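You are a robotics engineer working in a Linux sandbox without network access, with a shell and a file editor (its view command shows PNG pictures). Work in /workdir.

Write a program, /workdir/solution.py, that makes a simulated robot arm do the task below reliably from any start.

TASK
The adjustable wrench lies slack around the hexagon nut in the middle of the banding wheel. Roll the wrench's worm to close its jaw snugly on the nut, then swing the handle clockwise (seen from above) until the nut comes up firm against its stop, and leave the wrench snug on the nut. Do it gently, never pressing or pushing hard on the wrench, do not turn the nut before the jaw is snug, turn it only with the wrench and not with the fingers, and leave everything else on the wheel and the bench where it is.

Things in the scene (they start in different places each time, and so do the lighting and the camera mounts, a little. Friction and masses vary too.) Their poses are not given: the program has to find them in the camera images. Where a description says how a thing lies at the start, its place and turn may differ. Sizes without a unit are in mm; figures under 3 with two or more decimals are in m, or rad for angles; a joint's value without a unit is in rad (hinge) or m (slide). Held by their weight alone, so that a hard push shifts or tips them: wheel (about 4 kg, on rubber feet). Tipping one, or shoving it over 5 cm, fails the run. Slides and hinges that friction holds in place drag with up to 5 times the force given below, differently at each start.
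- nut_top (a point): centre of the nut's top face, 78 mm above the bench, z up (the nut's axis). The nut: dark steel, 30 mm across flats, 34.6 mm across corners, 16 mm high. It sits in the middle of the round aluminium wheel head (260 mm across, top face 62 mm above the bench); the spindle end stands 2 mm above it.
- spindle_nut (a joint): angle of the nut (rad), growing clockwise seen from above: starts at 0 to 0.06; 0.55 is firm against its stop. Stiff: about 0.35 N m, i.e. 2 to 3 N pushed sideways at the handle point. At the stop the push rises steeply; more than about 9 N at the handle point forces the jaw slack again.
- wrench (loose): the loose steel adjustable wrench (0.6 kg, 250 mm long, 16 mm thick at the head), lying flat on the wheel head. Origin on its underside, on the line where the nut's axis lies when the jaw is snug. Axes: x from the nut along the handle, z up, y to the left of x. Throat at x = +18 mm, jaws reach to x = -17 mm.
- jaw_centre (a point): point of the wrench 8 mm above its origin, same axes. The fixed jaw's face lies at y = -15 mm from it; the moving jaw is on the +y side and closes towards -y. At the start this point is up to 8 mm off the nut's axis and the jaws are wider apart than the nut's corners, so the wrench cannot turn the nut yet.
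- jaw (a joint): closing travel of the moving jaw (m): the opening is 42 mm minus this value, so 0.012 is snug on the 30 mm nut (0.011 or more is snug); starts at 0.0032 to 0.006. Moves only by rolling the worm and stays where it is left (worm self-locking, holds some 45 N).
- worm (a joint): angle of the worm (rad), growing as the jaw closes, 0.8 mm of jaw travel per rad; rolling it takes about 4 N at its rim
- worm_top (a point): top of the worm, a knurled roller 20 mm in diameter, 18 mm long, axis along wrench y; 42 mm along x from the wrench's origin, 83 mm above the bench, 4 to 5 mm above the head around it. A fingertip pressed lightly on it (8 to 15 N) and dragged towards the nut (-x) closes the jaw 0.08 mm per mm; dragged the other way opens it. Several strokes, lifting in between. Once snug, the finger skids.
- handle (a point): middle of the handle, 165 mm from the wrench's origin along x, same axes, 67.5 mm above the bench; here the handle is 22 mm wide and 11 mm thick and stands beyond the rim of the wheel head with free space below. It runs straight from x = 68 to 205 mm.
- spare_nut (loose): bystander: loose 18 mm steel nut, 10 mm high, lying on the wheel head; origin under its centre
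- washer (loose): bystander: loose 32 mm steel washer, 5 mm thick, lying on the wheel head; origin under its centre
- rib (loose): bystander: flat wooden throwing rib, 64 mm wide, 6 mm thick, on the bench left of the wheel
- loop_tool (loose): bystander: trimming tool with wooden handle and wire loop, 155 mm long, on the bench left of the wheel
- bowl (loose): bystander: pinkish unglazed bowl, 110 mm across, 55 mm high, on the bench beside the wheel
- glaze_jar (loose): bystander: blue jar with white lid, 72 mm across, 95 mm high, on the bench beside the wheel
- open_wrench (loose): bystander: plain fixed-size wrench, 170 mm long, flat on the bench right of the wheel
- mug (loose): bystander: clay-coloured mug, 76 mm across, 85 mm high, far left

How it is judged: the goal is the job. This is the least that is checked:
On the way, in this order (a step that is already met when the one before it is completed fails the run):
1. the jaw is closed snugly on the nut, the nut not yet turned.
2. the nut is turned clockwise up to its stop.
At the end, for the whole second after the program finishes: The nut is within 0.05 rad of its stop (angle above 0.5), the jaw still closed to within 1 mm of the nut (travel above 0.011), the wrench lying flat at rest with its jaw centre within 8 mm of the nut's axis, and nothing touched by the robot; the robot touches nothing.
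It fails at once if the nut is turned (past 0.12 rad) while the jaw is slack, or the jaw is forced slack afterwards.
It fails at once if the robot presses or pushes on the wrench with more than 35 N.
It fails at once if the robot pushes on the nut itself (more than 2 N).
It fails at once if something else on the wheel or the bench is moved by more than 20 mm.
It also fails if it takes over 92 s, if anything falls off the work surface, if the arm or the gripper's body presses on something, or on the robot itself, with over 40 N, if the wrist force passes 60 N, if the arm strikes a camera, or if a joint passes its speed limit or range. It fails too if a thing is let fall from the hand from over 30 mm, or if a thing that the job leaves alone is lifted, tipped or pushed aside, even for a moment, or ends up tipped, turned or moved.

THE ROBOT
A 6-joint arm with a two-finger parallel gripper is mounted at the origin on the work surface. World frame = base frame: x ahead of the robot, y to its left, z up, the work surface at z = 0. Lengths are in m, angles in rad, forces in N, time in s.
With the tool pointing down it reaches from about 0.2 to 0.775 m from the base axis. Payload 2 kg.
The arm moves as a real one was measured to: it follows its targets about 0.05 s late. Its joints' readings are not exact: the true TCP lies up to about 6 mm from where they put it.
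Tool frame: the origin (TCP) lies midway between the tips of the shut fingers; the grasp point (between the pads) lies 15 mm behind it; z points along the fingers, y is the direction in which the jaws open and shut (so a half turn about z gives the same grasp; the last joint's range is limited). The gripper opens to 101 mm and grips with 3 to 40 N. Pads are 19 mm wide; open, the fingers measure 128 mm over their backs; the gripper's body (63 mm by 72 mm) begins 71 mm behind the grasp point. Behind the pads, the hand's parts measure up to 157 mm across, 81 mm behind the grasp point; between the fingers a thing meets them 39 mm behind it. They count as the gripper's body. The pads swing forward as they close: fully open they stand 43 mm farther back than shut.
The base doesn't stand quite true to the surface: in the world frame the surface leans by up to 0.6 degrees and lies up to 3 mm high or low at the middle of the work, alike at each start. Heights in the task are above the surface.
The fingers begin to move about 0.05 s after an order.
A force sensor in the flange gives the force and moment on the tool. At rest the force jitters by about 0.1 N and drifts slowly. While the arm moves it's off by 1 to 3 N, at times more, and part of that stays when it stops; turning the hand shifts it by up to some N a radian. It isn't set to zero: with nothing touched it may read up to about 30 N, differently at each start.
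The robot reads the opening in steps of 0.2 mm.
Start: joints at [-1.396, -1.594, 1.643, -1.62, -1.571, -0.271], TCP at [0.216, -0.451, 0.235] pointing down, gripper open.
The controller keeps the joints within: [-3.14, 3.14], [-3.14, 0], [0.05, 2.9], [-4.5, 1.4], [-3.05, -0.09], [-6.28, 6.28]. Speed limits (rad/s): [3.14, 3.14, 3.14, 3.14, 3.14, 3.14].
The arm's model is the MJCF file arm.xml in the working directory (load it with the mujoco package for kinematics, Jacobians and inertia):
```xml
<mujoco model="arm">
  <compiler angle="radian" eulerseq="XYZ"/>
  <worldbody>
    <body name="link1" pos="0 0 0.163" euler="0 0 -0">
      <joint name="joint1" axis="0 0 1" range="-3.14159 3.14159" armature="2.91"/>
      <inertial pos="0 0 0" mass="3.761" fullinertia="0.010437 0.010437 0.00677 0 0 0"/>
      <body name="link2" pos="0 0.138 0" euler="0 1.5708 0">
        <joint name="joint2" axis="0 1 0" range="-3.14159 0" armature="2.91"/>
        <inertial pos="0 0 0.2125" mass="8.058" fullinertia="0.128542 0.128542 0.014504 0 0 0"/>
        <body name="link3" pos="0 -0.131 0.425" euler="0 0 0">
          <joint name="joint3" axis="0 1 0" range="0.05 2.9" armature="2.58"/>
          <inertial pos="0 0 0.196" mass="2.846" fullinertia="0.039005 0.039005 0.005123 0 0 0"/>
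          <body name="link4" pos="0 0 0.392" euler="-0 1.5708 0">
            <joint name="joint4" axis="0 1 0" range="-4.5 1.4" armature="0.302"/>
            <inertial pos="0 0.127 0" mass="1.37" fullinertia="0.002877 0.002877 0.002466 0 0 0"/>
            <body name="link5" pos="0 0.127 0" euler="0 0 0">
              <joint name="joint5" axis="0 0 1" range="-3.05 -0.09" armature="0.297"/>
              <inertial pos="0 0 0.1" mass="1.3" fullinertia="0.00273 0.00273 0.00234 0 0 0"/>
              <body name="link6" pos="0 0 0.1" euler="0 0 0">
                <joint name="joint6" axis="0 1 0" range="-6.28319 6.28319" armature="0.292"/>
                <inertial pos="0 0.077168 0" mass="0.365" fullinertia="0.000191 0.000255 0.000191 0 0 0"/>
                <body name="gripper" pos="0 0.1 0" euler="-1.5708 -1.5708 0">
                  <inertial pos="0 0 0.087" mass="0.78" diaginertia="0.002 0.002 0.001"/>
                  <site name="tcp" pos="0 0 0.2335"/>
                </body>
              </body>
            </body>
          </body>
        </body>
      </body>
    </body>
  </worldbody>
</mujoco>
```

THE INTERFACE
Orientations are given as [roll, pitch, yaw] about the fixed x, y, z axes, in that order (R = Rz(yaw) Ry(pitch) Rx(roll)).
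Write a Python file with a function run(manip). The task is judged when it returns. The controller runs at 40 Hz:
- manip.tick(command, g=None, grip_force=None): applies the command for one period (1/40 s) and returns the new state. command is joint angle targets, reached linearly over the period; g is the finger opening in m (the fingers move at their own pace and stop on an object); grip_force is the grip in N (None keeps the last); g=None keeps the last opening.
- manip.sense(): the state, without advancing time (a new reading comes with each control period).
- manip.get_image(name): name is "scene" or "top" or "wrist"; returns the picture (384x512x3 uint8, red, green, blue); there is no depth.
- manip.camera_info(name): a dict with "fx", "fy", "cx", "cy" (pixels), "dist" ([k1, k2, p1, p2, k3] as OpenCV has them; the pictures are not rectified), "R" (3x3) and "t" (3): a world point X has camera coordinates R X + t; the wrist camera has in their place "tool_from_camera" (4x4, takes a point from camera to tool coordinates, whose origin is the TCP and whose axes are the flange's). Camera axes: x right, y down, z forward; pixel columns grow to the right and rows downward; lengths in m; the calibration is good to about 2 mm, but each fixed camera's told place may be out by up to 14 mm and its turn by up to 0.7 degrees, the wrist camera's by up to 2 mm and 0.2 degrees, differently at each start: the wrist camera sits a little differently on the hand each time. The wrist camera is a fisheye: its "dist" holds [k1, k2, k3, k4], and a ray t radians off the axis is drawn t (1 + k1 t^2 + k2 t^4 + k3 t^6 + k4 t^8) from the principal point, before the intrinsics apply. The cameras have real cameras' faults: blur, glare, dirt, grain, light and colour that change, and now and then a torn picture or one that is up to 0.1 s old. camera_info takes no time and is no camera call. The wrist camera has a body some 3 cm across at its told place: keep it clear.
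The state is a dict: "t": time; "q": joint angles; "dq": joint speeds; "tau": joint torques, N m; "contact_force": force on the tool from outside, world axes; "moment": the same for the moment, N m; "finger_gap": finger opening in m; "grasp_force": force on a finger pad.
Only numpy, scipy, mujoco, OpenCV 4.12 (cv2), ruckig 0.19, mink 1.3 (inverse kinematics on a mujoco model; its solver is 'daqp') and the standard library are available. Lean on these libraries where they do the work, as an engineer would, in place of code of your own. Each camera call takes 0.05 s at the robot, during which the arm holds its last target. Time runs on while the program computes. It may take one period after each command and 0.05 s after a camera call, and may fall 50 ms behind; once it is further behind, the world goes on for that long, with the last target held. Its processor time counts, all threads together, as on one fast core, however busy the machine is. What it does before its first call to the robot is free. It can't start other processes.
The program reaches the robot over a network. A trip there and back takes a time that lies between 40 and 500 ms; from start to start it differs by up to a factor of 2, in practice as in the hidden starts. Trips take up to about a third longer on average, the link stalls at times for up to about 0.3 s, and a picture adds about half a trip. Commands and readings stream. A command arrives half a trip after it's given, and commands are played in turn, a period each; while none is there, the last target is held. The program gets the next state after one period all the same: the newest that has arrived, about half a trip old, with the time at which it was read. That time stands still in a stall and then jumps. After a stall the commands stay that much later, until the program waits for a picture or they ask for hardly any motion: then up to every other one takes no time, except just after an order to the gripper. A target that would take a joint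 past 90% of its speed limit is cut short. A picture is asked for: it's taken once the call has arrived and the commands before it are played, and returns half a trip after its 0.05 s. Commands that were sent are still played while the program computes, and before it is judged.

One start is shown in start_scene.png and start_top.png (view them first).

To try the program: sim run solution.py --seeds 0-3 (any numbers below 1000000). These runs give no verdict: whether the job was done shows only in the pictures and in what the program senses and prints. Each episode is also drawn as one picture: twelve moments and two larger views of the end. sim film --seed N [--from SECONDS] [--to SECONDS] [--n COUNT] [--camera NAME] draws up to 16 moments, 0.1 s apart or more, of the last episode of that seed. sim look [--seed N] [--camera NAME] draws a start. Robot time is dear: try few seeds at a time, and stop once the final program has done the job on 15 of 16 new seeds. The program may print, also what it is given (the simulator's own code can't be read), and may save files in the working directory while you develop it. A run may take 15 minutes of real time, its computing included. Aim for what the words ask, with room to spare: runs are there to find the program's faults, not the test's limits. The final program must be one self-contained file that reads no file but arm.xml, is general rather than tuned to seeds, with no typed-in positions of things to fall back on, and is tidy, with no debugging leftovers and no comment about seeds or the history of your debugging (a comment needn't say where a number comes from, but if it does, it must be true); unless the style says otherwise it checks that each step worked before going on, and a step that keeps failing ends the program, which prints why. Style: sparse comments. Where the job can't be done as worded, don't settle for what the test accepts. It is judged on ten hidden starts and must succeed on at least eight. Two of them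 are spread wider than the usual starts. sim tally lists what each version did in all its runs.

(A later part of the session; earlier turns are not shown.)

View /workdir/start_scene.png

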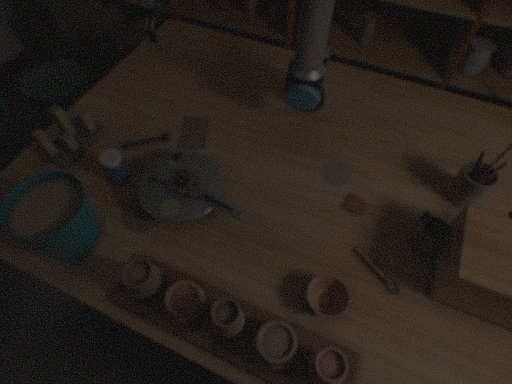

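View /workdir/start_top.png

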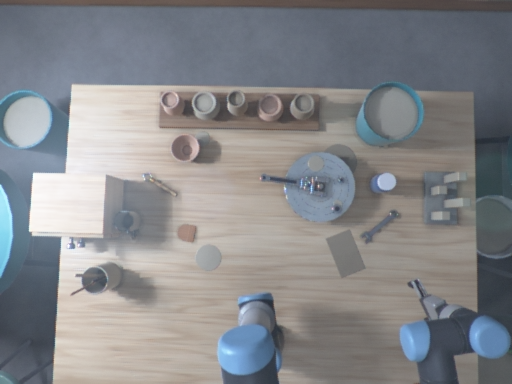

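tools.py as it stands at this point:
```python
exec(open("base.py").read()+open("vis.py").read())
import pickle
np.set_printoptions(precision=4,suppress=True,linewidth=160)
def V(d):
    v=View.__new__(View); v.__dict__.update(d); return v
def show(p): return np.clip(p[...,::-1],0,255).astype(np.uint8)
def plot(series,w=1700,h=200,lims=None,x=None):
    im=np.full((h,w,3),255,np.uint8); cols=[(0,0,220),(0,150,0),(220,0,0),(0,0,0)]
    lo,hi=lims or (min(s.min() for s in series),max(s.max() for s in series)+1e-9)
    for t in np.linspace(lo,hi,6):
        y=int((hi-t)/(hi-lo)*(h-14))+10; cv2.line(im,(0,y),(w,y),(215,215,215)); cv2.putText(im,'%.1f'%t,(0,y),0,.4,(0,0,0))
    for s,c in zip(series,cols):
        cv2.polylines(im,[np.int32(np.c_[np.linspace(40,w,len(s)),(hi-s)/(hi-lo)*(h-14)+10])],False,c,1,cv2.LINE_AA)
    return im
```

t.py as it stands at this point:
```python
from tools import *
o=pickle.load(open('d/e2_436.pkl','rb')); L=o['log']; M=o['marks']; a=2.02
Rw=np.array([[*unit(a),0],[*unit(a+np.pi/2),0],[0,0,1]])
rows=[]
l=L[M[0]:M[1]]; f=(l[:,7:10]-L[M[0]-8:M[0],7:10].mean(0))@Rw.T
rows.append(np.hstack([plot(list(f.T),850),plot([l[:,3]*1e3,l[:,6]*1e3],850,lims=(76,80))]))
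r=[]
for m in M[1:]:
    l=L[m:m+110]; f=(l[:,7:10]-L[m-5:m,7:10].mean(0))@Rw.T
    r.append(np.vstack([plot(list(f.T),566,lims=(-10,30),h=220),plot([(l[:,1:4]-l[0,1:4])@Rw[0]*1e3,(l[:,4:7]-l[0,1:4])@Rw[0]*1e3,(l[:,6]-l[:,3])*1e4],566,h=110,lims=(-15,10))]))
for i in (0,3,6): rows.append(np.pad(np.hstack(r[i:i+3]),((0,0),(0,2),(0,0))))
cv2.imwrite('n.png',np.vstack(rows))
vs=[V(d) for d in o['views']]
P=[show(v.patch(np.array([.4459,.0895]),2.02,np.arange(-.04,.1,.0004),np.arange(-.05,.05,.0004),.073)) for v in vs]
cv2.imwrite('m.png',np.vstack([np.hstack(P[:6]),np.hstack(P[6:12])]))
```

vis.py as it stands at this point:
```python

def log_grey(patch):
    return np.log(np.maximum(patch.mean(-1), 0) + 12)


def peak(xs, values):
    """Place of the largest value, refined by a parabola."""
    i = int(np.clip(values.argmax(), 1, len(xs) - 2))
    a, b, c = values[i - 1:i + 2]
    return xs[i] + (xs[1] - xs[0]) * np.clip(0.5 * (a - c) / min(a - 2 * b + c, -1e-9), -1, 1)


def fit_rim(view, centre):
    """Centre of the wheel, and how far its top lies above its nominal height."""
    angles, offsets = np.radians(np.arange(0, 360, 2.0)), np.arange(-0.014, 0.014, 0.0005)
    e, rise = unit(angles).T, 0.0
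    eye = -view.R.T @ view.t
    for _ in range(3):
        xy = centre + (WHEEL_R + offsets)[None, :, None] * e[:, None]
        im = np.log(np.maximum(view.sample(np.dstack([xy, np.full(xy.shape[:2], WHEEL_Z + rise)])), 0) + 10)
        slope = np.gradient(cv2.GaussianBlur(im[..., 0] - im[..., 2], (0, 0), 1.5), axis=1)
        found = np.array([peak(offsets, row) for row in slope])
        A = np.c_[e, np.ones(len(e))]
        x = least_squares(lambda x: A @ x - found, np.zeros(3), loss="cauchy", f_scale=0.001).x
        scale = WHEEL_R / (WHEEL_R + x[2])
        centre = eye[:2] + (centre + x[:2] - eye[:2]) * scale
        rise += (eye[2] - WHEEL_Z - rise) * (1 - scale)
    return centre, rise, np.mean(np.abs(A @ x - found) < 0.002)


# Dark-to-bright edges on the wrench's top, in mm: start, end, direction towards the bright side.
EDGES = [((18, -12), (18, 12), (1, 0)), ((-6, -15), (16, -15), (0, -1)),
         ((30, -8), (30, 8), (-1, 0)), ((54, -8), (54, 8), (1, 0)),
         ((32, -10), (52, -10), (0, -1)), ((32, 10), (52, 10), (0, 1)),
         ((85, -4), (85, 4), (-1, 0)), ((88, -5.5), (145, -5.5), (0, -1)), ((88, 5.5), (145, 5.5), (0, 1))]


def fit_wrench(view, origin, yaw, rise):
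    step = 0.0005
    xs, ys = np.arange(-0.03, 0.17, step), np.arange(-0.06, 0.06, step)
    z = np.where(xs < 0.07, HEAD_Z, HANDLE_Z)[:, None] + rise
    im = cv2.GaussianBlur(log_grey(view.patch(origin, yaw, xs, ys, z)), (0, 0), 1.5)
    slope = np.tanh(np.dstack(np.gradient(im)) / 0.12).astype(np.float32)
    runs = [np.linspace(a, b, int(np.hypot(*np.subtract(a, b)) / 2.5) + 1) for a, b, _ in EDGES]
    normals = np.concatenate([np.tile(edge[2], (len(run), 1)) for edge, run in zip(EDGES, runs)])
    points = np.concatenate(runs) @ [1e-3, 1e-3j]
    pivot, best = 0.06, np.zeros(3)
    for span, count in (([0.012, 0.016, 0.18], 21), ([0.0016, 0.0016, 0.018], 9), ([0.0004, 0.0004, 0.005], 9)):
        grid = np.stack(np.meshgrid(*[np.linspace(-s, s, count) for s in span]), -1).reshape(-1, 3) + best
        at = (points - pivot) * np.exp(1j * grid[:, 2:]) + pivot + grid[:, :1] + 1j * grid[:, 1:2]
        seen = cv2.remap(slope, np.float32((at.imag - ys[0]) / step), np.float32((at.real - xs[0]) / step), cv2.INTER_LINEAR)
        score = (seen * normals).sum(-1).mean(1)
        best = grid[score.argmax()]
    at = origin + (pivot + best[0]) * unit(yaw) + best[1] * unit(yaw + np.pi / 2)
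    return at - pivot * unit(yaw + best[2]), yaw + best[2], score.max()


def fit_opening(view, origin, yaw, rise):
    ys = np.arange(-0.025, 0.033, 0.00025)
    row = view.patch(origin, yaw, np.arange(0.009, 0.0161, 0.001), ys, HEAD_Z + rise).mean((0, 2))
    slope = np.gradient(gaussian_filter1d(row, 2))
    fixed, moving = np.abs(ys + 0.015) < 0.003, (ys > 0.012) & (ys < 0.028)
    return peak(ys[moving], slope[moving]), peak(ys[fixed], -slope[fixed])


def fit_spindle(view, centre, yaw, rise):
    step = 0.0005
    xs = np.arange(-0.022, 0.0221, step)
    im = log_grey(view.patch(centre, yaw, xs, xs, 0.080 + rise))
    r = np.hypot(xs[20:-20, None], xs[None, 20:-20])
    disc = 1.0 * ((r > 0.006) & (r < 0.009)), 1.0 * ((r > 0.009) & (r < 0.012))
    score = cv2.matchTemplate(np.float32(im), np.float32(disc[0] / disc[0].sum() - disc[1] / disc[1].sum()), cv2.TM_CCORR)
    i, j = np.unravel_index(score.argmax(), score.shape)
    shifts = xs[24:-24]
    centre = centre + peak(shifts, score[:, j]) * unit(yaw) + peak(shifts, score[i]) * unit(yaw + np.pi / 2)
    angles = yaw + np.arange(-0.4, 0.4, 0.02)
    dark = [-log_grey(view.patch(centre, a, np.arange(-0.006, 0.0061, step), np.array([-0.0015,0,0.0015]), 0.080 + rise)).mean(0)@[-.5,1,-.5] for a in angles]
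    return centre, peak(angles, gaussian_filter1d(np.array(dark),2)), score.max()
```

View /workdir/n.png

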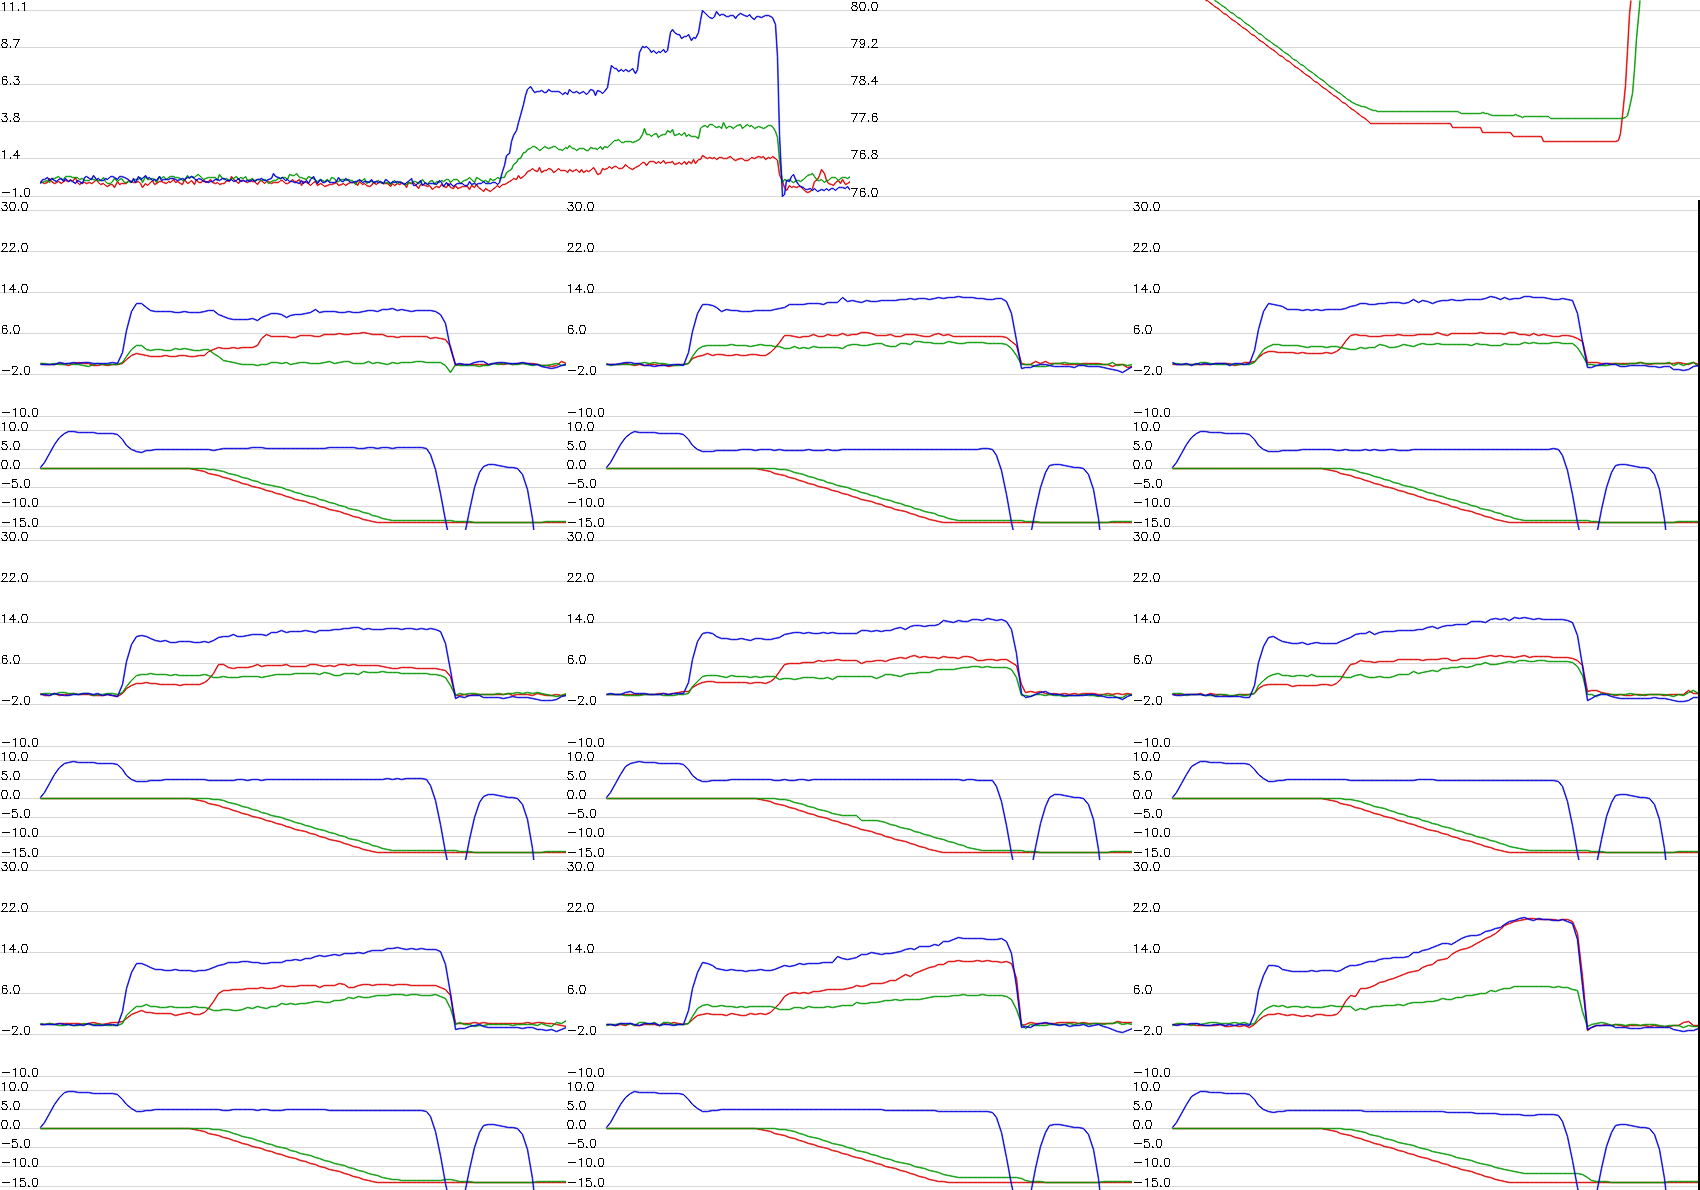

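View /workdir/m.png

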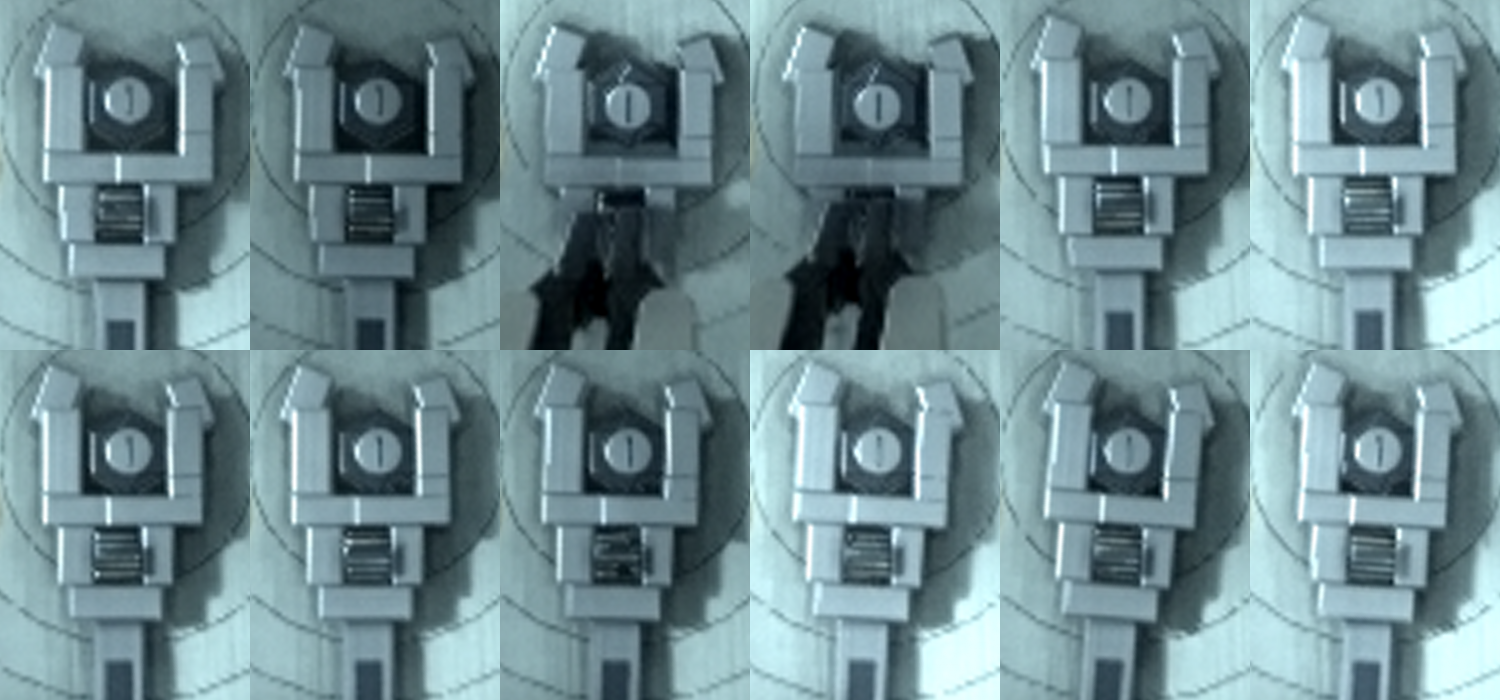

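```bash
cd /workdir; cat > t.py <<'E'
from tools import *
from scipy.optimize import nnls
o=pickle.load(open('d/e2_436.pkl','rb')); L=o['log']; M=o['marks']; a=2.02
Rw=np.array([[*unit(a),0],[*unit(a+np.pi/2),0],[0,0,1]])
K=Kinematics(); q=K.ik(L[M[1],1:4],down(a+np.pi),[0,-1.6,1.6,-1.6,-1.57,0]); print(q)
J=np.zeros((3,6)); mujoco.mj_jacSite(K.model,K.data,J,None,0); J=Rw@J; print(J)
for m in M[1:]:
  for i in (34,79):
    l=L[m+i:m+i+3].mean(0); b=L[m-4:m].mean(0)
    print(i,Rw@(l[7:10]-b[7:10]),Rw@(l[4:7]-l[1:4]-b[4:7]+b[1:4])*1e3,Rw@(l[10:13]-b[10:13]),l[13:])
E
python t.py
```

```text
[ 0.0085 -1.6308  2.0867 -2.0267 -1.5708  1.1301]
[[ 0.4429  0.0349  0.2159  0.1423  0.3016 -0.    ]
 [-0.0607  0.074   0.4577  0.3016 -0.1423 -0.    ]
 [ 0.     -0.4265 -0.452  -0.1     0.      0.    ]]
34 [ 2.4244  2.6381 10.4197] [ 1.0009 -0.2493  0.48  ] [ 0.8531 -0.6951 -0.0268] [0.     4.9188]
79 [ 5.2544  0.4615 10.4839] [ 0.35   -0.5119  0.4705] [ 0.2126 -1.7072  0.0011] [0.     5.0883]
34 [ 3.188   3.53   10.6568] [ 1.0798 -0.2011  0.4873] [ 1.0961 -0.9273 -0.0098] [0.    5.316]
79 [ 5.484  4.135 12.663] [ 0.3248 -0.221   0.4492] [ 1.4364 -1.7866  0.025 ] [0.     6.5405]
34 [ 3.3447  3.3026 10.7384] [ 1.081  -0.2024  0.487 ] [ 1.0943 -0.9094 -0.0234] [0.     5.3212]
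79 [ 5.5041  4.2025 12.7042] [ 0.3223 -0.2259  0.4517] [ 1.4215 -1.7618  0.0199] [0.     6.5217]
34 [ 3.165   3.5755 10.238 ] [ 1.0816 -0.2036  0.4902] [ 1.0988 -0.918  -0.0257] [0.     5.3178]
79 [ 5.0631  3.9338 12.6878] [ 0.3229 -0.228   0.4566] [ 1.4231 -1.7845  0.0237] [0.     6.5489]
34 [ 3.319   3.2781 10.9165] [ 1.0845 -0.2051  0.4913] [ 1.1117 -0.9368 -0.0166] [0.     5.3323]
79 [ 6.7321  5.3376 14.5622] [ 0.4743 -0.1394  0.4303] [ 1.8663 -2.2859 -0.0123] [0.     7.3199]
34 [ 3.1642  3.3795 10.2272] [ 1.0814 -0.2374  0.496 ] [ 1.1282 -0.9675 -0.0243] [0.     5.3864]
79 [ 7.2376  6.4085 14.5187] [ 0.5123 -0.0681  0.4175] [ 2.1321 -2.3639 -0.0077] [0.    7.625]
34 [ 3.2901  3.0822 10.7116] [ 1.0734 -0.2804  0.4964] [ 1.0749 -0.9253 -0.0177] [0.    5.312]
79 [ 7.5379  5.6839 14.5791] [ 0.5328 -0.1001  0.4199] [ 2.0188 -2.3958 -0.0028] [0.     7.5005]
34 [ 3.1382  3.2055 10.7758] [ 1.0709 -0.3127  0.4997] [ 1.0571 -0.9219 -0.0272] [0.     5.3316]
79 [12.2444  5.641  16.5348] [ 1.1498 -0.1708  0.3872] [ 1.9426 -4.0587 -0.0093] [0.     8.2998]
34 [ 3.0544  3.4789 10.5995] [ 1.0794 -0.2566  0.4789] [ 1.1271 -0.9515 -0.0194] [0.     5.2687]
79 [20.3277  7.2698 20.217 ] [ 2.1841 -0.1066  0.2995] [ 2.5378 -6.9288  0.0201] [ 0.     10.3563]
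```

```bash
cd /workdir; cat >> t.py <<'E'
A=[];B=[]
for m in M[1:]:
  for i in (27,81):
    l=L[m+i:m+i+2].mean(0); b=L[m-4:m].mean(0)
    F=Rw@(l[7:10]-b[7:10]); d=Rw@(l[4:7]-l[1:4])
    A.append(np.c_[J[:,:3]@J[:,:3].T@F,J[:,3:]@J[:,3:].T@F,np.eye(3)]);B.append(d)
A=np.vstack(A);B=np.hstack(B);x=np.linalg.lstsq(A,B)[0];print(1/x[:2],x[2:]*1e3,np.std(A@x-B)*1e3)
print((J[:,:3]@J[:,:3].T*x[0]+J[:,3:]@J[:,3:].T*x[1])*1e3)
E
python t.py | tail -4
```

```text
[-5551.4052   677.2759] [-0.2388 -0.6268  0.9839] 0.07008356199264386
[[ 0.1203 -0.0134 -0.0007]
 [-0.0134  0.1248 -0.0016]
 [-0.0007 -0.0016 -0.0548]]
```

```bash
cd /workdir; python - <<'E'
s=open('vis.py').read()
a=s.index("    angles = yaw + np.arange(-0.4")
s=s[:a]+"    return centre, score.max()\n"
s=s.replace("return peak(ys[moving], slope[moving]), peak(ys[fixed], -slope[fixed])","return peak(ys[moving], slope[moving]) - peak(ys[fixed], -slope[fixed])")
open('vis.py','w').write(s)
E
cat > arm.py <<'E'

class Arm:
    def __init__(self, manip):
        self.manip, self.kin = manip, Kinematics()
        self.state = manip.sense()
        self.q = np.array(self.state["q"])
        self.p, self.R = self.kin.fk(self.q)
        self.gap, self.zero, self.stale = 0.0, np.zeros(3), 0
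        self.readings = deque([np.array(self.state["contact_force"])], maxlen=4)

    @property
    def force(self):
        return np.mean(self.readings, axis=0) - self.zero

    def tick(self):
        before = self.state["t"]
        self.state = self.manip.tick(self.q, g=self.gap, grip_force=40)
        self.stale = 0 if self.state["t"] > before else self.stale + 1
        if not self.stale:
            self.readings.append(np.array(self.state["contact_force"]))

    def command(self, p, R=None):
        self.p, self.R = np.array(p), self.R if R is None else R
        self.q = self.kin.ik(self.p, self.R, self.q)
        self.tick()

    def feel(self, p, R=None):
        """A step under force feedback: stands still while the link is stalled."""
        self.command(p, R)
        while self.stale > 1:
            self.tick()

    def hold(self, seconds):
        for _ in range(round(seconds / DT)):
            self.feel(self.p)

    def move(self, p, R=None, speed=0.3, accel=1.0):
        p0, R0 = self.p, self.R
        turn = Rotation.from_matrix((R0 if R is None else R) @ R0.T).as_rotvec()
        length = max(np.linalg.norm(p - p0), 0.25 * np.linalg.norm(turn), 1e-6)
        limits, path = InputParameter(1), Trajectory(1)
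        limits.current_position, limits.target_position = [0.0], [length]
        limits.max_velocity, limits.max_acceleration, limits.max_jerk = [speed], [accel], [10 * accel]
        Ruckig(1).calculate(limits, path)
        for i in range(int(path.duration / DT) + 1):
            s = path.at_time(min((i + 1) * DT, path.duration))[0][0] / length
            self.command(p0 + s * (p - p0), Rotation.from_rotvec(s * turn).as_matrix() @ R0)

    def settle(self):
        """Wait until the readings show the arm at rest on its target."""
        for _ in range(60):
            self.feel(self.p)
            if np.abs(self.state["q"] - self.q).max() < 0.002 and np.abs(self.state["dq"]).max() < 0.01:
                break

    def tare(self):
        self.settle()
        self.hold(0.1)
        self.zero = np.mean(self.readings, axis=0)

    def lower(self, z, speed, limit):
        """Go down to height z; True if something pushed back on the way."""
        while self.p[2] > z + 1e-9:
            if self.force[2] > limit:
                return True
            self.feel(np.r_[self.p[:2], max(z, self.p[2] - speed * DT)])
        return False

    def look(self):
        self.hold(0.25)
        image = self.manip.get_image("wrist")
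        self.settle()
        return View(image, self.manip.camera_info("wrist"), self.kin.fk(self.state["q"]))
E
cat > job.py <<'E'


class Job:
    def __init__(self, manip):
        self.manip, self.arm = manip, Arm(manip)
        self.rise = 0.0
        self.camera_side = manip.camera_info("wrist")["tool_from_camera"][1][3]

    def at(self, x, y, z):
        """World point from wrench coordinates x, y and a height above the bench."""
        return np.r_[self.origin + x * unit(self.yaw) + y * unit(self.yaw + np.pi / 2), z + self.rise]

    def go(self, x, y, z):
        self.arm.move(self.at(x, y, z), down(self.yaw + np.pi))

    def local(self, v):
        return np.array([v[:2] @ unit(self.yaw), v[:2] @ unit(self.yaw + np.pi / 2)])

    def locate(self):
        for _ in range(5):
            top = View(self.manip.get_image("top"), self.manip.camera_info("top"))
            self.origin, wheel = find_wheel(top)
            self.yaw, handle = find_handle(top, self.origin)
            if wheel > 0.35 and handle > 0.15:
                break
        else:
            raise Failure("cannot find the wheel and the wrench in the top view")
        self.go(LOOK_X, -self.camera_side, 0.22)
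        self.go(LOOK_X, -self.camera_side, LOOK_Z)
        for _ in range(5):
            view = self.arm.look()
            centre, wheel = find_wheel(view)
            self.nut, self.rise, agreeing = fit_rim(view, centre)
            print('rim', self.nut, self.rise, agreeing, wheel) #D
            if agreeing > 0.4 and abs(self.rise) < 0.015:
                self.origin = self.nut
                return
        raise Failure("cannot find the wheel's rim in the wrist view")

    def survey(self):
        """Look down on the wrench and update its pose, its opening and the nut's place."""
        self.go(LOOK_X, -self.camera_side, LOOK_Z)
        for _ in range(6):
            view = self.arm.look()
            origin, yaw, wrench = fit_wrench(view, self.origin, self.yaw, self.rise)
            nut, spindle = fit_spindle(view, self.nut, yaw, self.rise)
            print('%.1f sc %.2f %.2f yaw %.3f open %.1f' % (self.arm.state['t'], wrench, spindle, yaw, 1e3 * fit_opening(view, origin, yaw, self.rise)), 1e3 * self.local(origin - nut)); self.manip.note(view, origin, yaw, self.rise) #D
            if wrench > 0.5 and spindle > 0.2 and np.linalg.norm(origin - nut) < 0.013:
                self.origin, self.yaw, self.nut = origin, yaw, nut
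                self.opening = fit_opening(view, origin, yaw, self.rise)
                return
        raise Failure("cannot make out the wrench on the nut")

    def touch_worm(self):
        arm = self.arm
        self.go(WORM_X, 0, WORM_Z + 0.02)
        arm.tare()
        if not (arm.lower(WORM_Z + self.rise + 0.007, 0.012, 3) or arm.lower(WORM_Z + self.rise - 0.007, 0.003, 2)):
            raise Failure("did not find the worm by touch")
        arm.hold(0.3)
        touch = arm.p[2] + arm.force[2] / STIFFNESS
        print('touch', 1e3 * (touch - WORM_Z - self.rise), arm.force) #D
        self.rise = touch - WORM_Z
        self.depth = PRESS / STIFFNESS
        arm.move(arm.p + [0, 0, LIFT])

    def drag(self, start, travel, limit):
        """Press on the worm at x = start and drag the fingertips by travel (wrench axes).

        Gives up when the drag passes limit. Returns the drags felt and whether it gave up."""
        arm = self.arm
        self.go(start, 0, WORM_Z + LIFT)
        arm.tare()
        self.manip.mark('drag') #D
        arm.move(self.at(start, 0, WORM_Z - self.depth), speed=0.015)
        arm.settle()
        length = np.linalg.norm(travel)
        along = np.r_[self.at(*travel, 0)[:2] - self.origin, 0] / length
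        across = np.cross([0, 0, 1], along)
        drags, heights = [], []
        for _ in range(round(length / (DRAG_SPEED * DT))):
            force = arm.force
            drags.append(-force @ along)
            heights.append(arm.p[2] + (force[2] - PRESS) / STIFFNESS)
            if drags[-1] > limit or np.linalg.norm(force) > 22:
                blocked = True
                break
            give = (force @ across) * across + [0, 0, force[2] - PRESS]
            arm.feel(arm.p + (DRAG_SPEED * along + GIVE * give) * DT)
        else:
            blocked = False
        self.depth = WORM_Z + self.rise - np.mean(heights[:25])
        arm.move(np.r_[arm.p[:2], WORM_Z + self.rise + LIFT], speed=0.03)
        print('  drag', len(drags), np.round(drags[::7], 1), blocked, round(self.depth * 1e3, 2)) #D
        return drags, blocked

    def raise_hand(self):
        self.arm.move(np.r_[self.arm.p[:2], WORM_Z + self.rise + 0.012])

    def seat(self):
        """Slide the wrench sideways until its fixed jaw is close to the nut."""
        for _ in range(3):
            offset = self.local(self.nut - self.origin)
            if offset[1] < 0.0016:
                return
            self.go(WORM_X, 0, WORM_Z + 0.012)
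            self.drag(WORM_X, np.array([0, offset[1] - 0.0003]), 8)
            self.raise_hand()
            self.survey()

    def close_jaw(self):
        blocks, rolling = 0, None
        for _ in range(7):
            self.go(WORM_X + STROKE / 2, 0, WORM_Z + 0.012)
            for _ in range(int(np.clip((self.opening - NUT) / (0.08 * STROKE), 2, 3))):
                drags, blocked = self.drag(WORM_X + STROKE / 2, np.array([-STROKE, 0]), 12)
                blocks = blocks + 1 if blocked else 0
                if blocks == 2:
                    break
            self.raise_hand()
            self.survey()
            if blocks >= 2 and self.opening < NUT + 0.0012:
                return
        raise Failure("the jaw does not close on the nut")

    def swing(self):
        arm = self.arm
        arm.gap = 0.036
        self.go(PUSH_X, 0, LOOK_Z)
        self.go(PUSH_X, 0, HANDLE_Z + 0.008)
        arm.tare()
        if arm.lower(0.056 + self.rise, 0.015, 4):
            raise Failure("the fingers do not pass the handle")
        arm.tare()
        self.manip.mark('swing') #D
        p0, yaw0, angle = arm.p, self.yaw, 0.0

        def pose(angle):
            return (np.r_[self.nut, 0] + Rotation.from_euler("z", -angle).apply(p0 - np.r_[self.nut, 0]),
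                    down(yaw0 + np.pi - angle))

        while angle < 0.75:
            angle += (0.025 if angle < 0.44 else 0.004) * DT / PUSH_X
            arm.feel(*pose(angle))
            if arm.force[:2] @ unit(yaw0 - angle + np.pi / 2) > 7:
                break
        print('angle', angle) #D
        arm.hold(0.3)
        arm.move(*pose(angle - 0.045), speed=0.02)
        self.manip.mark('end') #D
        arm.move(np.r_[arm.p[:2], LOOK_Z + self.rise], speed=0.08)
        self.origin, self.yaw = self.nut, yaw0 - angle + 0.06
        self.survey()
        print('turned', yaw0 - self.yaw) #D


def run(manip):
    job = Job(manip)
    try:
        job.locate()
        job.survey()
        job.touch_worm()
        job.seat()
        job.close_jaw()
        job.swing()
    except Failure as why:
        print("Stopped:", why)
E
cat > dbg.py <<'E'

import pickle
_run=run
class Rec:
    def __init__(s,m): s.m=m; s.log=[]; s.marks=[]; s.views=[]; s.top=None; s.camera_info=m.camera_info; s.sense=m.sense
    def tick(s,q,**k):
        r=s.m.tick(q,**k); s.log.append(np.r_[r['t'],q,r['q'],r['contact_force'],r['moment'],r['finger_gap'],r['grasp_force']]); return r
    def get_image(s,n):
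        i=s.m.get_image(n)
        if n=='top': s.top=(i,s.m.camera_info(n))
        return i
    def mark(s,n): s.marks.append((n,len(s.log)))
    def note(s,v,*a): s.views.append((dict(v.__dict__,image=v.image.astype(np.uint8)),)+a)
def run(m):
    np.set_printoptions(precision=3,suppress=True,linewidth=200)
    r=Rec(m)
    try: _run(r)
    finally:
        name='d/r_%d.pkl'%(abs(m.camera_info('top')['t'][0])*1e7%1e5); print(name)
        pickle.dump(dict(log=np.array(r.log),marks=r.marks,views=r.views,top=r.top),open(name,'wb'))
E
sed -i 's/^import cv2/from collections import deque\n\nimport cv2/; s/^HEAD_Z.*/&\nNUT, WORM_X, PUSH_X = 0.030, 0.042, 0.170\nLOOK_X, LOOK_Z = 0.135, 0.105\nPRESS, STIFFNESS, GIVE = 11.0, 12e3, 0.18e-3\nSTROKE, DRAG_SPEED, LIFT = 0.015, 0.012, 0.003/' base.py
cat base.py vis.py arm.py job.py dbg.py > x.py; sim run x.py --seeds 2-3
```

```text
seed 2: ran (66.18 s, 0.52 s of it while the program computed)
  peaks (forces smoothed over 0.04 s; joint_speed as a share of its limit): {'wrist_N': 24.38, 'joint_speed': 0.33}
  printed:
    rim [ 0.601 -0.013] -0.006284790919290468 0.8277777777777777 0.76917654
    4.9 sc 0.68 0.60 yaw 1.144 open 36.4 [ 5.038 -2.129]
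    touch 3.54279689699239 [-1.869  0.337  4.414]
      drag 7 [-3.1] False 1.11
    11.9 sc 0.65 0.65 yaw 1.136 open 36.0 [ 4.201 -0.668]
      drag 50 [-1.1  2.4  3.   3.2  6.2  5.5  5.7  5.4] False 1.4
      drag 50 [-0.1  2.   8.5  9.8  7.8  5.6  5.7  5.7] False 2.33
      drag 31 [ 0.1  3.4  9.5 11.2 11. ] True 2.82
    21.3 sc 0.70 0.65 yaw 1.143 open 34.6 [-0.784 -1.427]
      drag 1 [-0.5] True 1.8
    26.4 sc 0.72 0.59 yaw 1.144 open 34.6 [-0.972 -2.018]
      drag 50 [-1.1  2.9  5.9  5.6  5.8  5.6  5.3  5.6] False 1.49
      drag 50 [-1.1  2.4  5.6  5.6  6.   6.1  6.3  6.5] False 1.4
      drag 50 [-1.1  2.6  6.4  6.   6.   6.6  6.6  6.7] False 1.33
    36.2 sc 0.64 0.51 yaw 1.118 open 31.5 [-0.902 -1.177]
      drag 50 [-1.3  2.7  6.   5.9  6.6  7.6  8.7  9.9] False 1.34
      drag 50 [-1.   2.3  7.5  9.  10.  10.7 10.4 10.6] False 1.35
    43.5 sc 0.70 0.69 yaw 1.173 open 30.6 [-0.526 -0.343]
      drag 50 [-0.9  2.8  9.8  9.8 10.   9.9 10.2 10.5] False 1.42
      drag 50 [-0.7  3.1 11.2 10.7 10.8 10.7 11.1 11.1] False 1.4
    50.6 sc 0.59 0.58 yaw 1.173 open 30.3 [-0.933  0.027]
      drag 50 [-0.9  3.1 10.3  9.8  9.9 10.7 11.3 11.1] False 1.41
      drag 50 [-0.7  2.9 10.6 10.3 10.5 10.7 11.1 10.7] False 1.4
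    57.8 sc 0.62 0.57 yaw 1.173 open 29.5 [-0.503  0.012]
      drag 50 [-0.9  3.  10.7 10.5 10.  10.4 10.6 11. ] False 1.45
      drag 45 [-0.4  3.3 11.2 11.  10.8 11.1 11.7] True 1.47
    64.8 sc 0.61 0.58 yaw 1.173 open 30.3 [-1.051  0.012]
    Stopped: the jaw does not close on the nut
    d/r_42915.pkl
seed 3: ran (67.05 s, 0.24 s of it while the program computed)
  peaks (forces smoothed over 0.04 s; joint_speed as a share of its limit): {'wrist_N': 17.17, 'joint_speed': 0.31}
  printed:
    rim [ 0.576 -0.129] -0.0048780523490828545 0.8722222222222222 0.7609738
    4.4 sc 0.85 0.91 yaw 1.418 open 39.7 [ 3.048 -2.896]
    touch 1.6565593806293086 [-2.237  0.451  6.079]
      drag 9 [-2.7  0.4] False 1.13
    12.2 sc 0.82 0.73 yaw 1.404 open 38.7 [ 2.236 -0.389]
      drag 50 [0.5 3.  3.8 5.5 5.7 5.6 5.4 5.2] False 1.22
      drag 50 [1.1 4.4 6.9 5.8 6.1 6.2 5.9 5.9] False 1.24
      drag 50 [1.  4.5 6.7 5.7 5.6 5.9 5.8 6.1] False 1.24
    21.8 sc 0.86 0.93 yaw 1.409 open 35.7 [-0.277 -1.314]
      drag 50 [1.1 4.7 5.8 5.7 5.6 5.7 5.6 5.4] False 1.16
      drag 50 [1.2 4.6 5.6 5.9 5.7 5.6 5.7 5.6] False 1.12
      drag 50 [1.5 4.7 6.1 6.2 6.6 6.5 6.7 7. ] False 1.12
    31.5 sc 0.84 0.91 yaw 1.398 open 32.8 [ 0.133 -1.366]
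      drag 50 [1.3 4.7 6.  6.5 6.6 6.4 6.6 6.8] False 1.07
      drag 46 [ 1.   4.4  6.5  6.8  8.1  9.7 11.4] True 1.03
    38.5 sc 0.85 0.82 yaw 1.416 open 30.2 [0.607 0.024]
      drag 50 [ 1.   4.3  7.9 10.4 11.1 10.8 11.1 11.1] False 1.09
      drag 14 [1.5 4.9] True 1.01
    44.7 sc 0.88 0.96 yaw 1.416 open 29.9 [-0.468  0.044]
      drag 50 [ 0.7  5.1 10.8  9.8 10.  10.6 10.4 11.1] False 1.05
      drag 50 [ 1.   5.2 11.3  9.9 10.4 10.8 10.8 10.7] False 1.03
    51.6 sc 0.88 0.92 yaw 1.416 open 30.0 [-0.514  0.074]
      drag 50 [ 0.8  5.3 11.   9.8 10.4 10.4 10.7 11. ] False 1.06
      drag 50 [ 0.9  5.  11.4  9.9 10.  10.6 10.8 10.8] False 1.03
    58.7 sc 0.89 0.92 yaw 1.416 open 29.8 [-0.527  0.071]
      drag 50 [ 0.9  5.2 11.5 10.  10.2 10.5 10.5 10.7] False 1.05
      drag 50 [ 0.6  4.8 11.3  9.8 10.1 10.6 10.7 10.8] False 1.03
    65.7 sc 0.88 0.84 yaw 1.416 open 29.8 [-0.553  0.045]
    Stopped: the jaw does not close on the nut
    d/r_70535.pkl
seed 2 drawn, picture: /workdir/pics/film_6_2.png
seed 3 drawn, picture: /workdir/pics/film_6_3.png
2 run
```

```bash
cd /workdir; cat > pl.py <<'E'
from tools import *
import sys
o=pickle.load(open(sys.argv[1],'rb')); L=o['log']; K=Kinematics()
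a=o['views'][0][2]; Rw=np.array([[*unit(a),0],[*unit(a+np.pi/2),0],[0,0,1]])
P=np.array([K.fk(q)[0] for q in L[:,1:7]]); Pm=np.array([K.fk(q)[0] for q in L[:,7:13]])
org=np.r_[o['views'][0][1],0]
r=[]
for n,m in o['marks']:
    if n!='drag' or len(r)>=12: continue
    l=L[m:m+90]; f=(l[:,13:16]-L[m-4:m,13:16].mean(0))@Rw.T
    z0=o['views'][1][3]+.083
    r.append(np.vstack([plot(list(f.T)+[2*l[:,20]],440,lims=(-5,20),h=200),plot([(P[m:m+90]-org)@Rw[0]*1e2-4.2,(P[m:m+90]-org)@Rw[1]*1e3,(P[m:m+90,2]-z0)*1e3,(Pm[m:m+90,2]-z0)*1e3],440,h=130,lims=(-3,2))]))
while len(r)%4: r.append(r[0]*0)
cv2.imwrite('n.png',np.vstack([np.hstack(r[i:i+4]) for i in range(0,len(r),4)]))
Ps=[show(V(dict(d,image=np.float32(d['image']))).patch(o['views'][0][1],a,np.arange(-.04,.15,.0004),np.arange(-.045,.045,.0004),.078+o['views'][0][3])) for d,*_ in o['views']]
cv2.imwrite('m.png',np.hstack(Ps))
E
python pl.py d/r_42915.pkl
```

View /workdir/n.png

View /workdir/m.png

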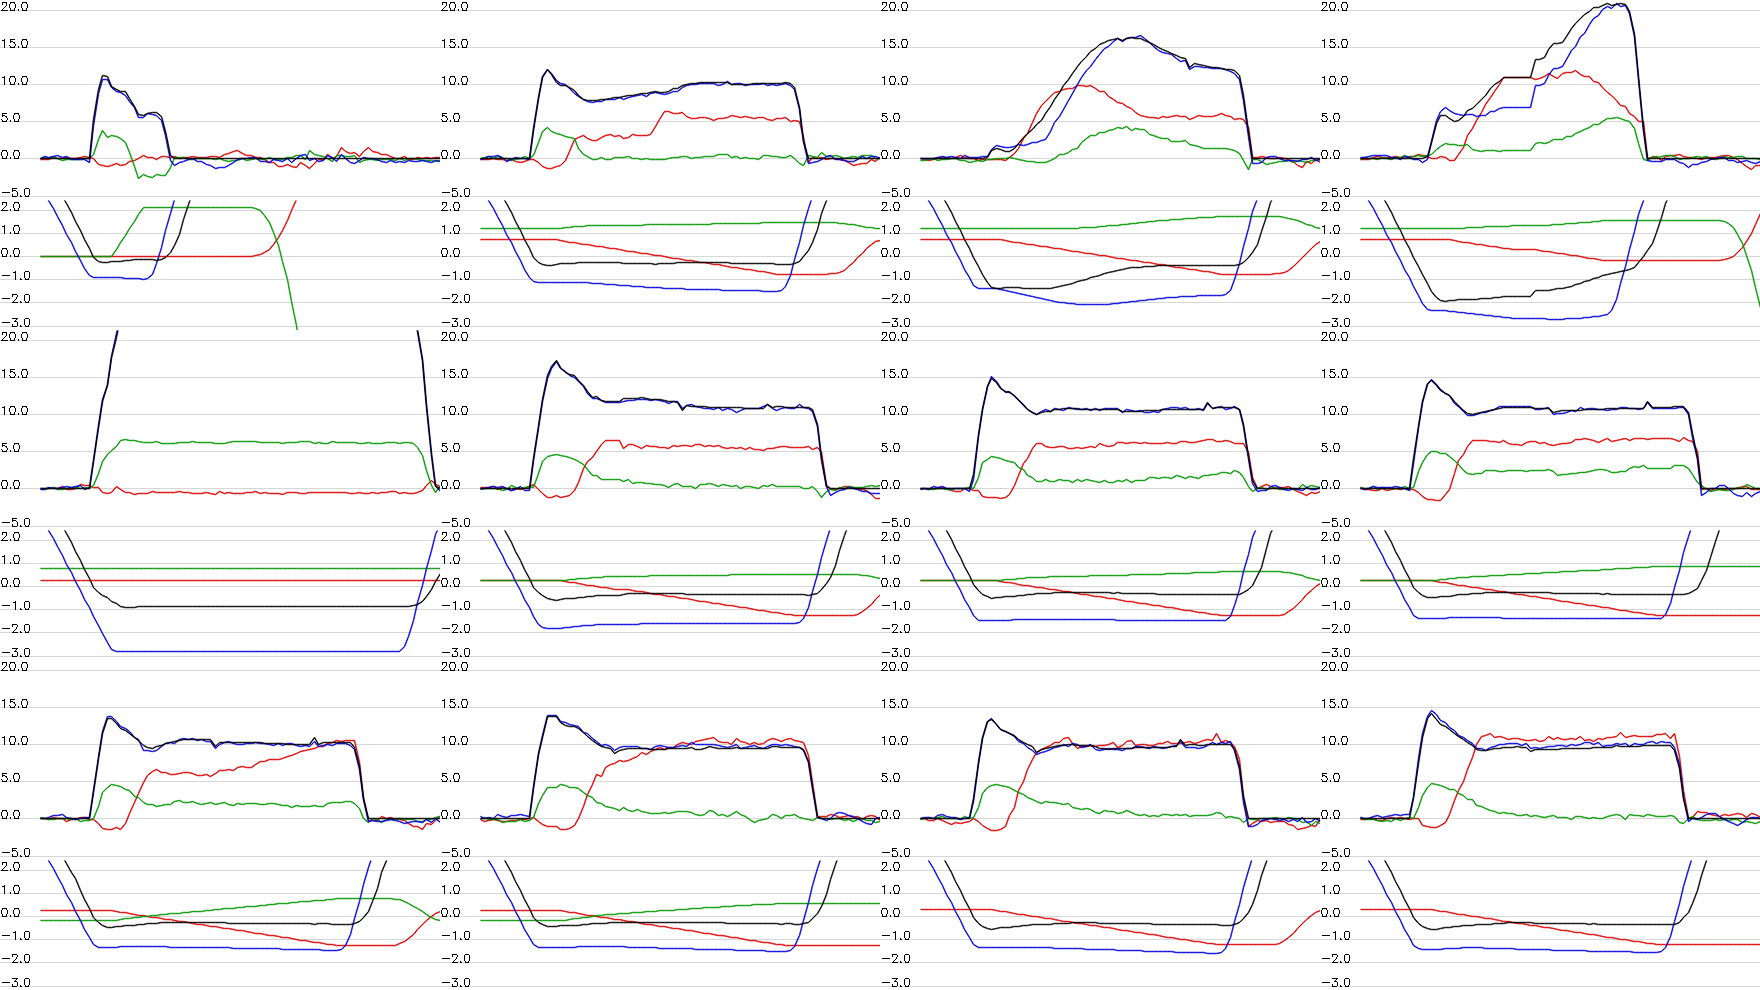

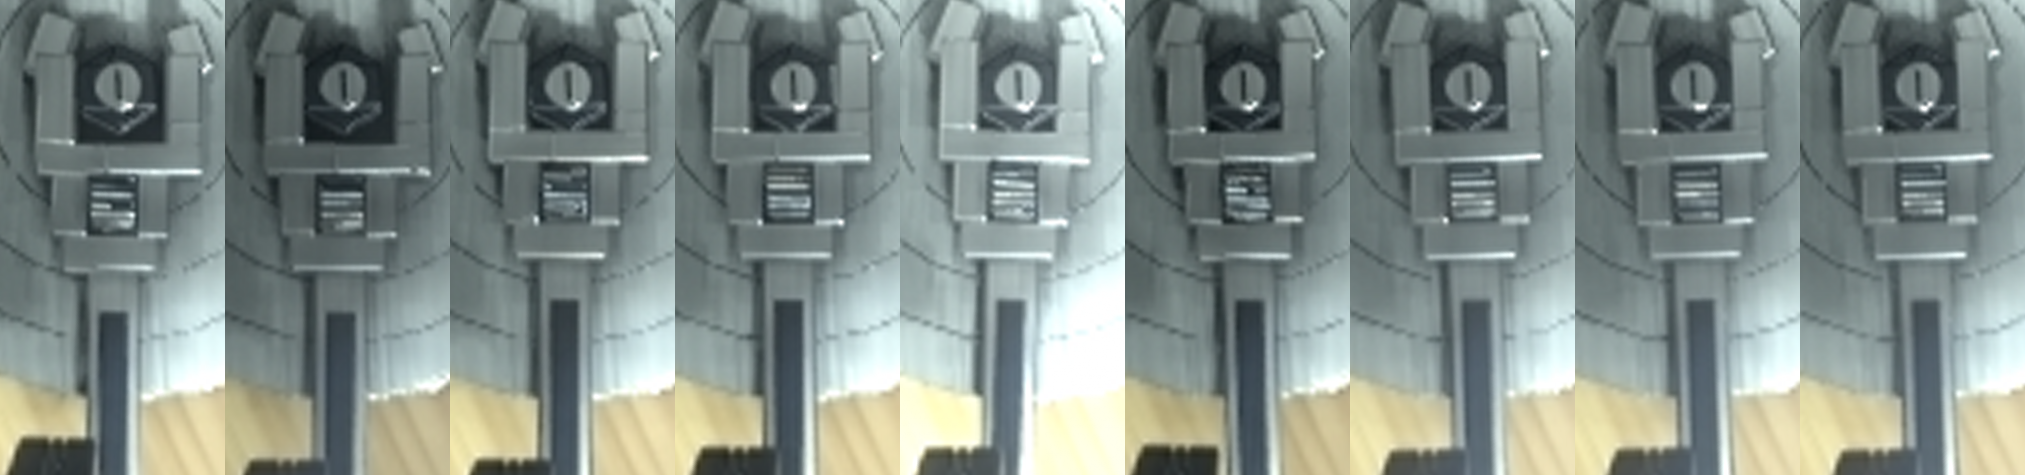

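```bash
cd /workdir; python - <<'E'
s=open('job.py').read()
a=s.index("    def drag("); b=s.index("    def swing(")
s=s[:a]+'''    def drag(self, start, travel):
        """Press on the worm at x = start, drag the fingertips by travel (wrench axes) and lift.

        Returns the drag felt towards the end."""
        arm = self.arm
        self.go(start, 0, WORM_Z + LIFT)
        arm.tare()
        self.manip.mark('drag') #D
        arm.move(self.at(start, 0, WORM_Z - self.depth), speed=0.015)
        arm.settle()
        landing = arm.force[2] #D
        self.depth += np.clip((self.press + 1 - arm.force[2]) / STIFFNESS, -0.001, 0.0002)
        length = np.linalg.norm(travel)
        along = np.r_[self.at(*travel, 0)[:2] - self.origin, 0] / length
        across = np.cross([0, 0, 1], along)
        drags = []
        for _ in range(int(length / (DRAG_SPEED * DT)) + 1):
            force = arm.force
            drags.append(-force @ along)
            if np.linalg.norm(force) > DRAG_LIMIT:
                break
            give = (force @ across) * across + [0, 0, force[2] - self.press]
            arm.feel(arm.p + (DRAG_SPEED * along + GIVE * give) * DT)
        arm.move(np.r_[arm.p[:2], WORM_Z + self.rise + LIFT], speed=0.03)
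        print('  drag', len(drags), np.round(drags[::7], 1), 'land %.1f end %.1f' % (landing, force[2]), round(self.depth * 1e3, 2)) #D
        return np.median(drags[-10:])

    def raise_hand(self):
        self.arm.move(np.r_[self.arm.p[:2], WORM_Z + self.rise + 0.012])

    def seat(self):
        """Slide the wrench until throat and fixed jaw lie at the nut, so that closing does not twist it."""
        for attempt in range(3):
            x, y = self.local(self.nut - self.origin)
            if attempt and y < 0.002:
                return
            self.go(WORM_X + 0.003, 0, WORM_Z + 0.012)
            self.drag(WORM_X + 0.003, np.array([min(x, 0) - 0.002, max(y - 0.0003, 0)]))
            self.raise_hand()
            self.survey()

    def close_jaw(self):
        skids, rolling = 0, np.inf
        for _ in range(7):
            # The wrench may still slide towards the nut: start the stroke short by that much.
            stroke = STROKE - np.clip(self.local(self.origin - self.nut)[0], 0, 0.007)
            start = WORM_X - STROKE / 2 + stroke
            self.go(start, 0, WORM_Z + 0.012)
            for _ in range(3):
                drag = self.drag(start, np.array([-stroke, 0]))
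                rolling = min(rolling, drag)
                skids = skids + 1 if drag > rolling + 2.5 else 0
                if skids == 2:
                    break
            self.raise_hand()
            before = self.opening
            self.survey()
            if skids >= 2 and self.opening < NUT + 0.0012 or max(before, self.opening) < NUT + 0.0007:
                return
            if before - self.opening < 0.001:
                self.press = min(self.press + 2, 15)
        raise Failure("the jaw does not close on the nut")

'''+s[b:]
s=s.replace("self.depth = PRESS / STIFFNESS","self.depth = self.press / STIFFNESS").replace("self.rise = 0.0","self.rise, self.press = 0.0, PRESS")
open('job.py','w').write(s)
E
sed -i 's/max() < 0.002 and/max() < 0.005 and/' arm.py
sed -i 's/^PRESS, STIFF.*/PRESS, DRAG_LIMIT, STIFFNESS, GIVE = 11.5, 23.0, 12e3, 0.18e-3/' base.py
cat base.py vis.py arm.py job.py dbg.py > x.py; sim run x.py --seeds 4-5
```

```text
seed 4: ran (47.73 s, 0.34 s of it while the program computed)
  peaks (forces smoothed over 0.04 s; joint_speed as a share of its limit): {'wrist_N': 15.37, 'joint_speed': 0.37}
  printed:
    rim [0.443 0.038] -0.009058646298588938 0.8833333333333333 0.63894933
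    4.8 sc 0.84 0.95 yaw 1.236 open 39.1 [ 5.64  -3.265]
    touch 4.44846826993663 [-2.182  0.066  6.282]
      drag 28 [-2.   1.1  2.3  2.9] land 11.7 end 8.4 1.02
    12.2 sc 0.88 0.96 yaw 1.231 open 38.0 [-0.506 -0.773]
      drag 50 [-1.   2.5  5.3  5.2  5.1  5.2  5.2  4.9] land 12.0 end 10.7 1.07
      drag 50 [-0.7  2.5  5.8  5.7  6.   5.7  6.   6. ] land 12.7 end 10.8 1.05
      drag 50 [-0.7  2.6  5.6  5.7  6.1  5.9  6.   6. ] land 12.8 end 10.7 1.03
    22.0 sc 0.83 0.96 yaw 1.236 open 34.7 [-0.979 -2.073]
      drag 50 [-0.7  2.6  5.6  5.6  5.7  5.8  6.   5.7] land 12.3 end 10.8 1.04
      drag 50 [-0.7  2.4  5.5  6.   6.3  6.2  6.4  6.5] land 12.9 end 11.2 1.01
      drag 50 [-0.6  2.5  6.5  6.5  6.6  6.4  6.7  6.7] land 11.3 end 11.6 1.11
    31.7 sc 0.88 0.97 yaw 1.195 open 31.6 [-0.638 -0.473]
      drag 50 [-0.6  2.6  6.2  7.8  9.4 10.6 10.2 10.3] land 11.0 end 9.9 1.23
      drag 50 [-0.9  2.3  9.   9.1  9.8 10.1 10.8 10.9] land 14.1 end 9.8 1.1
    38.9 sc 0.87 0.95 yaw 1.223 open 30.5 [-0.504 -0.047]
    angle 0.2205882352941173
    46.4 sc 0.94 1.17 yaw 1.092 open 30.3 [-0.706 -0.103]
    turned 0.13033823529411737
    d/r_89808.pkl
seed 5: ran (53.09 s, 0.22 s of it while the program computed)
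  peaks (forces smoothed over 0.04 s; joint_speed as a share of its limit): {'wrist_N': 16.26, 'joint_speed': 0.36}
  printed:
    rim [0.427 0.091] -0.007901007587844554 1.0 0.655712
    5.0 sc 0.89 1.44 yaw 1.297 open 34.7 [ 1.696 -2.841]
    touch 3.0996311653805497 [-2.512 -0.111  7.196]
      drag 15 [-3.   0.8  2.7] land 11.8 end 6.8 1.02
    12.4 sc 0.85 1.48 yaw 1.297 open 36.2 [-0.577 -1.4  ]
      drag 50 [-1.   2.5  5.3  5.5  5.3  5.4  5.6  5.4] land 11.4 end 10.5 1.11
      drag 50 [-0.7  1.9  5.7  6.   5.9  5.7  6.   5.9] land 13.7 end 10.6 1.01
      drag 50 [-0.8  1.9  5.8  5.8  5.5  5.7  5.7  6. ] land 12.9 end 10.7 0.97
    22.3 sc 0.85 1.51 yaw 1.297 open 31.4 [-0.568 -1.854]
      drag 50 [-1.1  2.   6.   6.1  6.2  6.3  6.7  6.5] land 10.5 end 11.2 1.14
      drag 50 [-1.1  2.4  6.4  6.2  6.7  7.6  8.6  9.9] land 15.6 end 10.5 0.88
      drag 50 [-0.8  2.2  7.1  8.8 10.1 10.5 11.  10.9] land 8.8 end 9.7 1.08
    32.1 sc 0.88 1.41 yaw 1.342 open 28.2 [-0.776  0.257]
    angle 0.6958823529411841
    51.7 sc 0.83 1.29 yaw 0.800 open 29.3 [ 0.646 -0.386]
    turned 0.5413823529411841
    d/r_36311.pkl
seed 4 drawn, picture: /workdir/pics/film_8_4.png
seed 5 drawn, picture: /workdir/pics/film_8_5.png
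2 run
```

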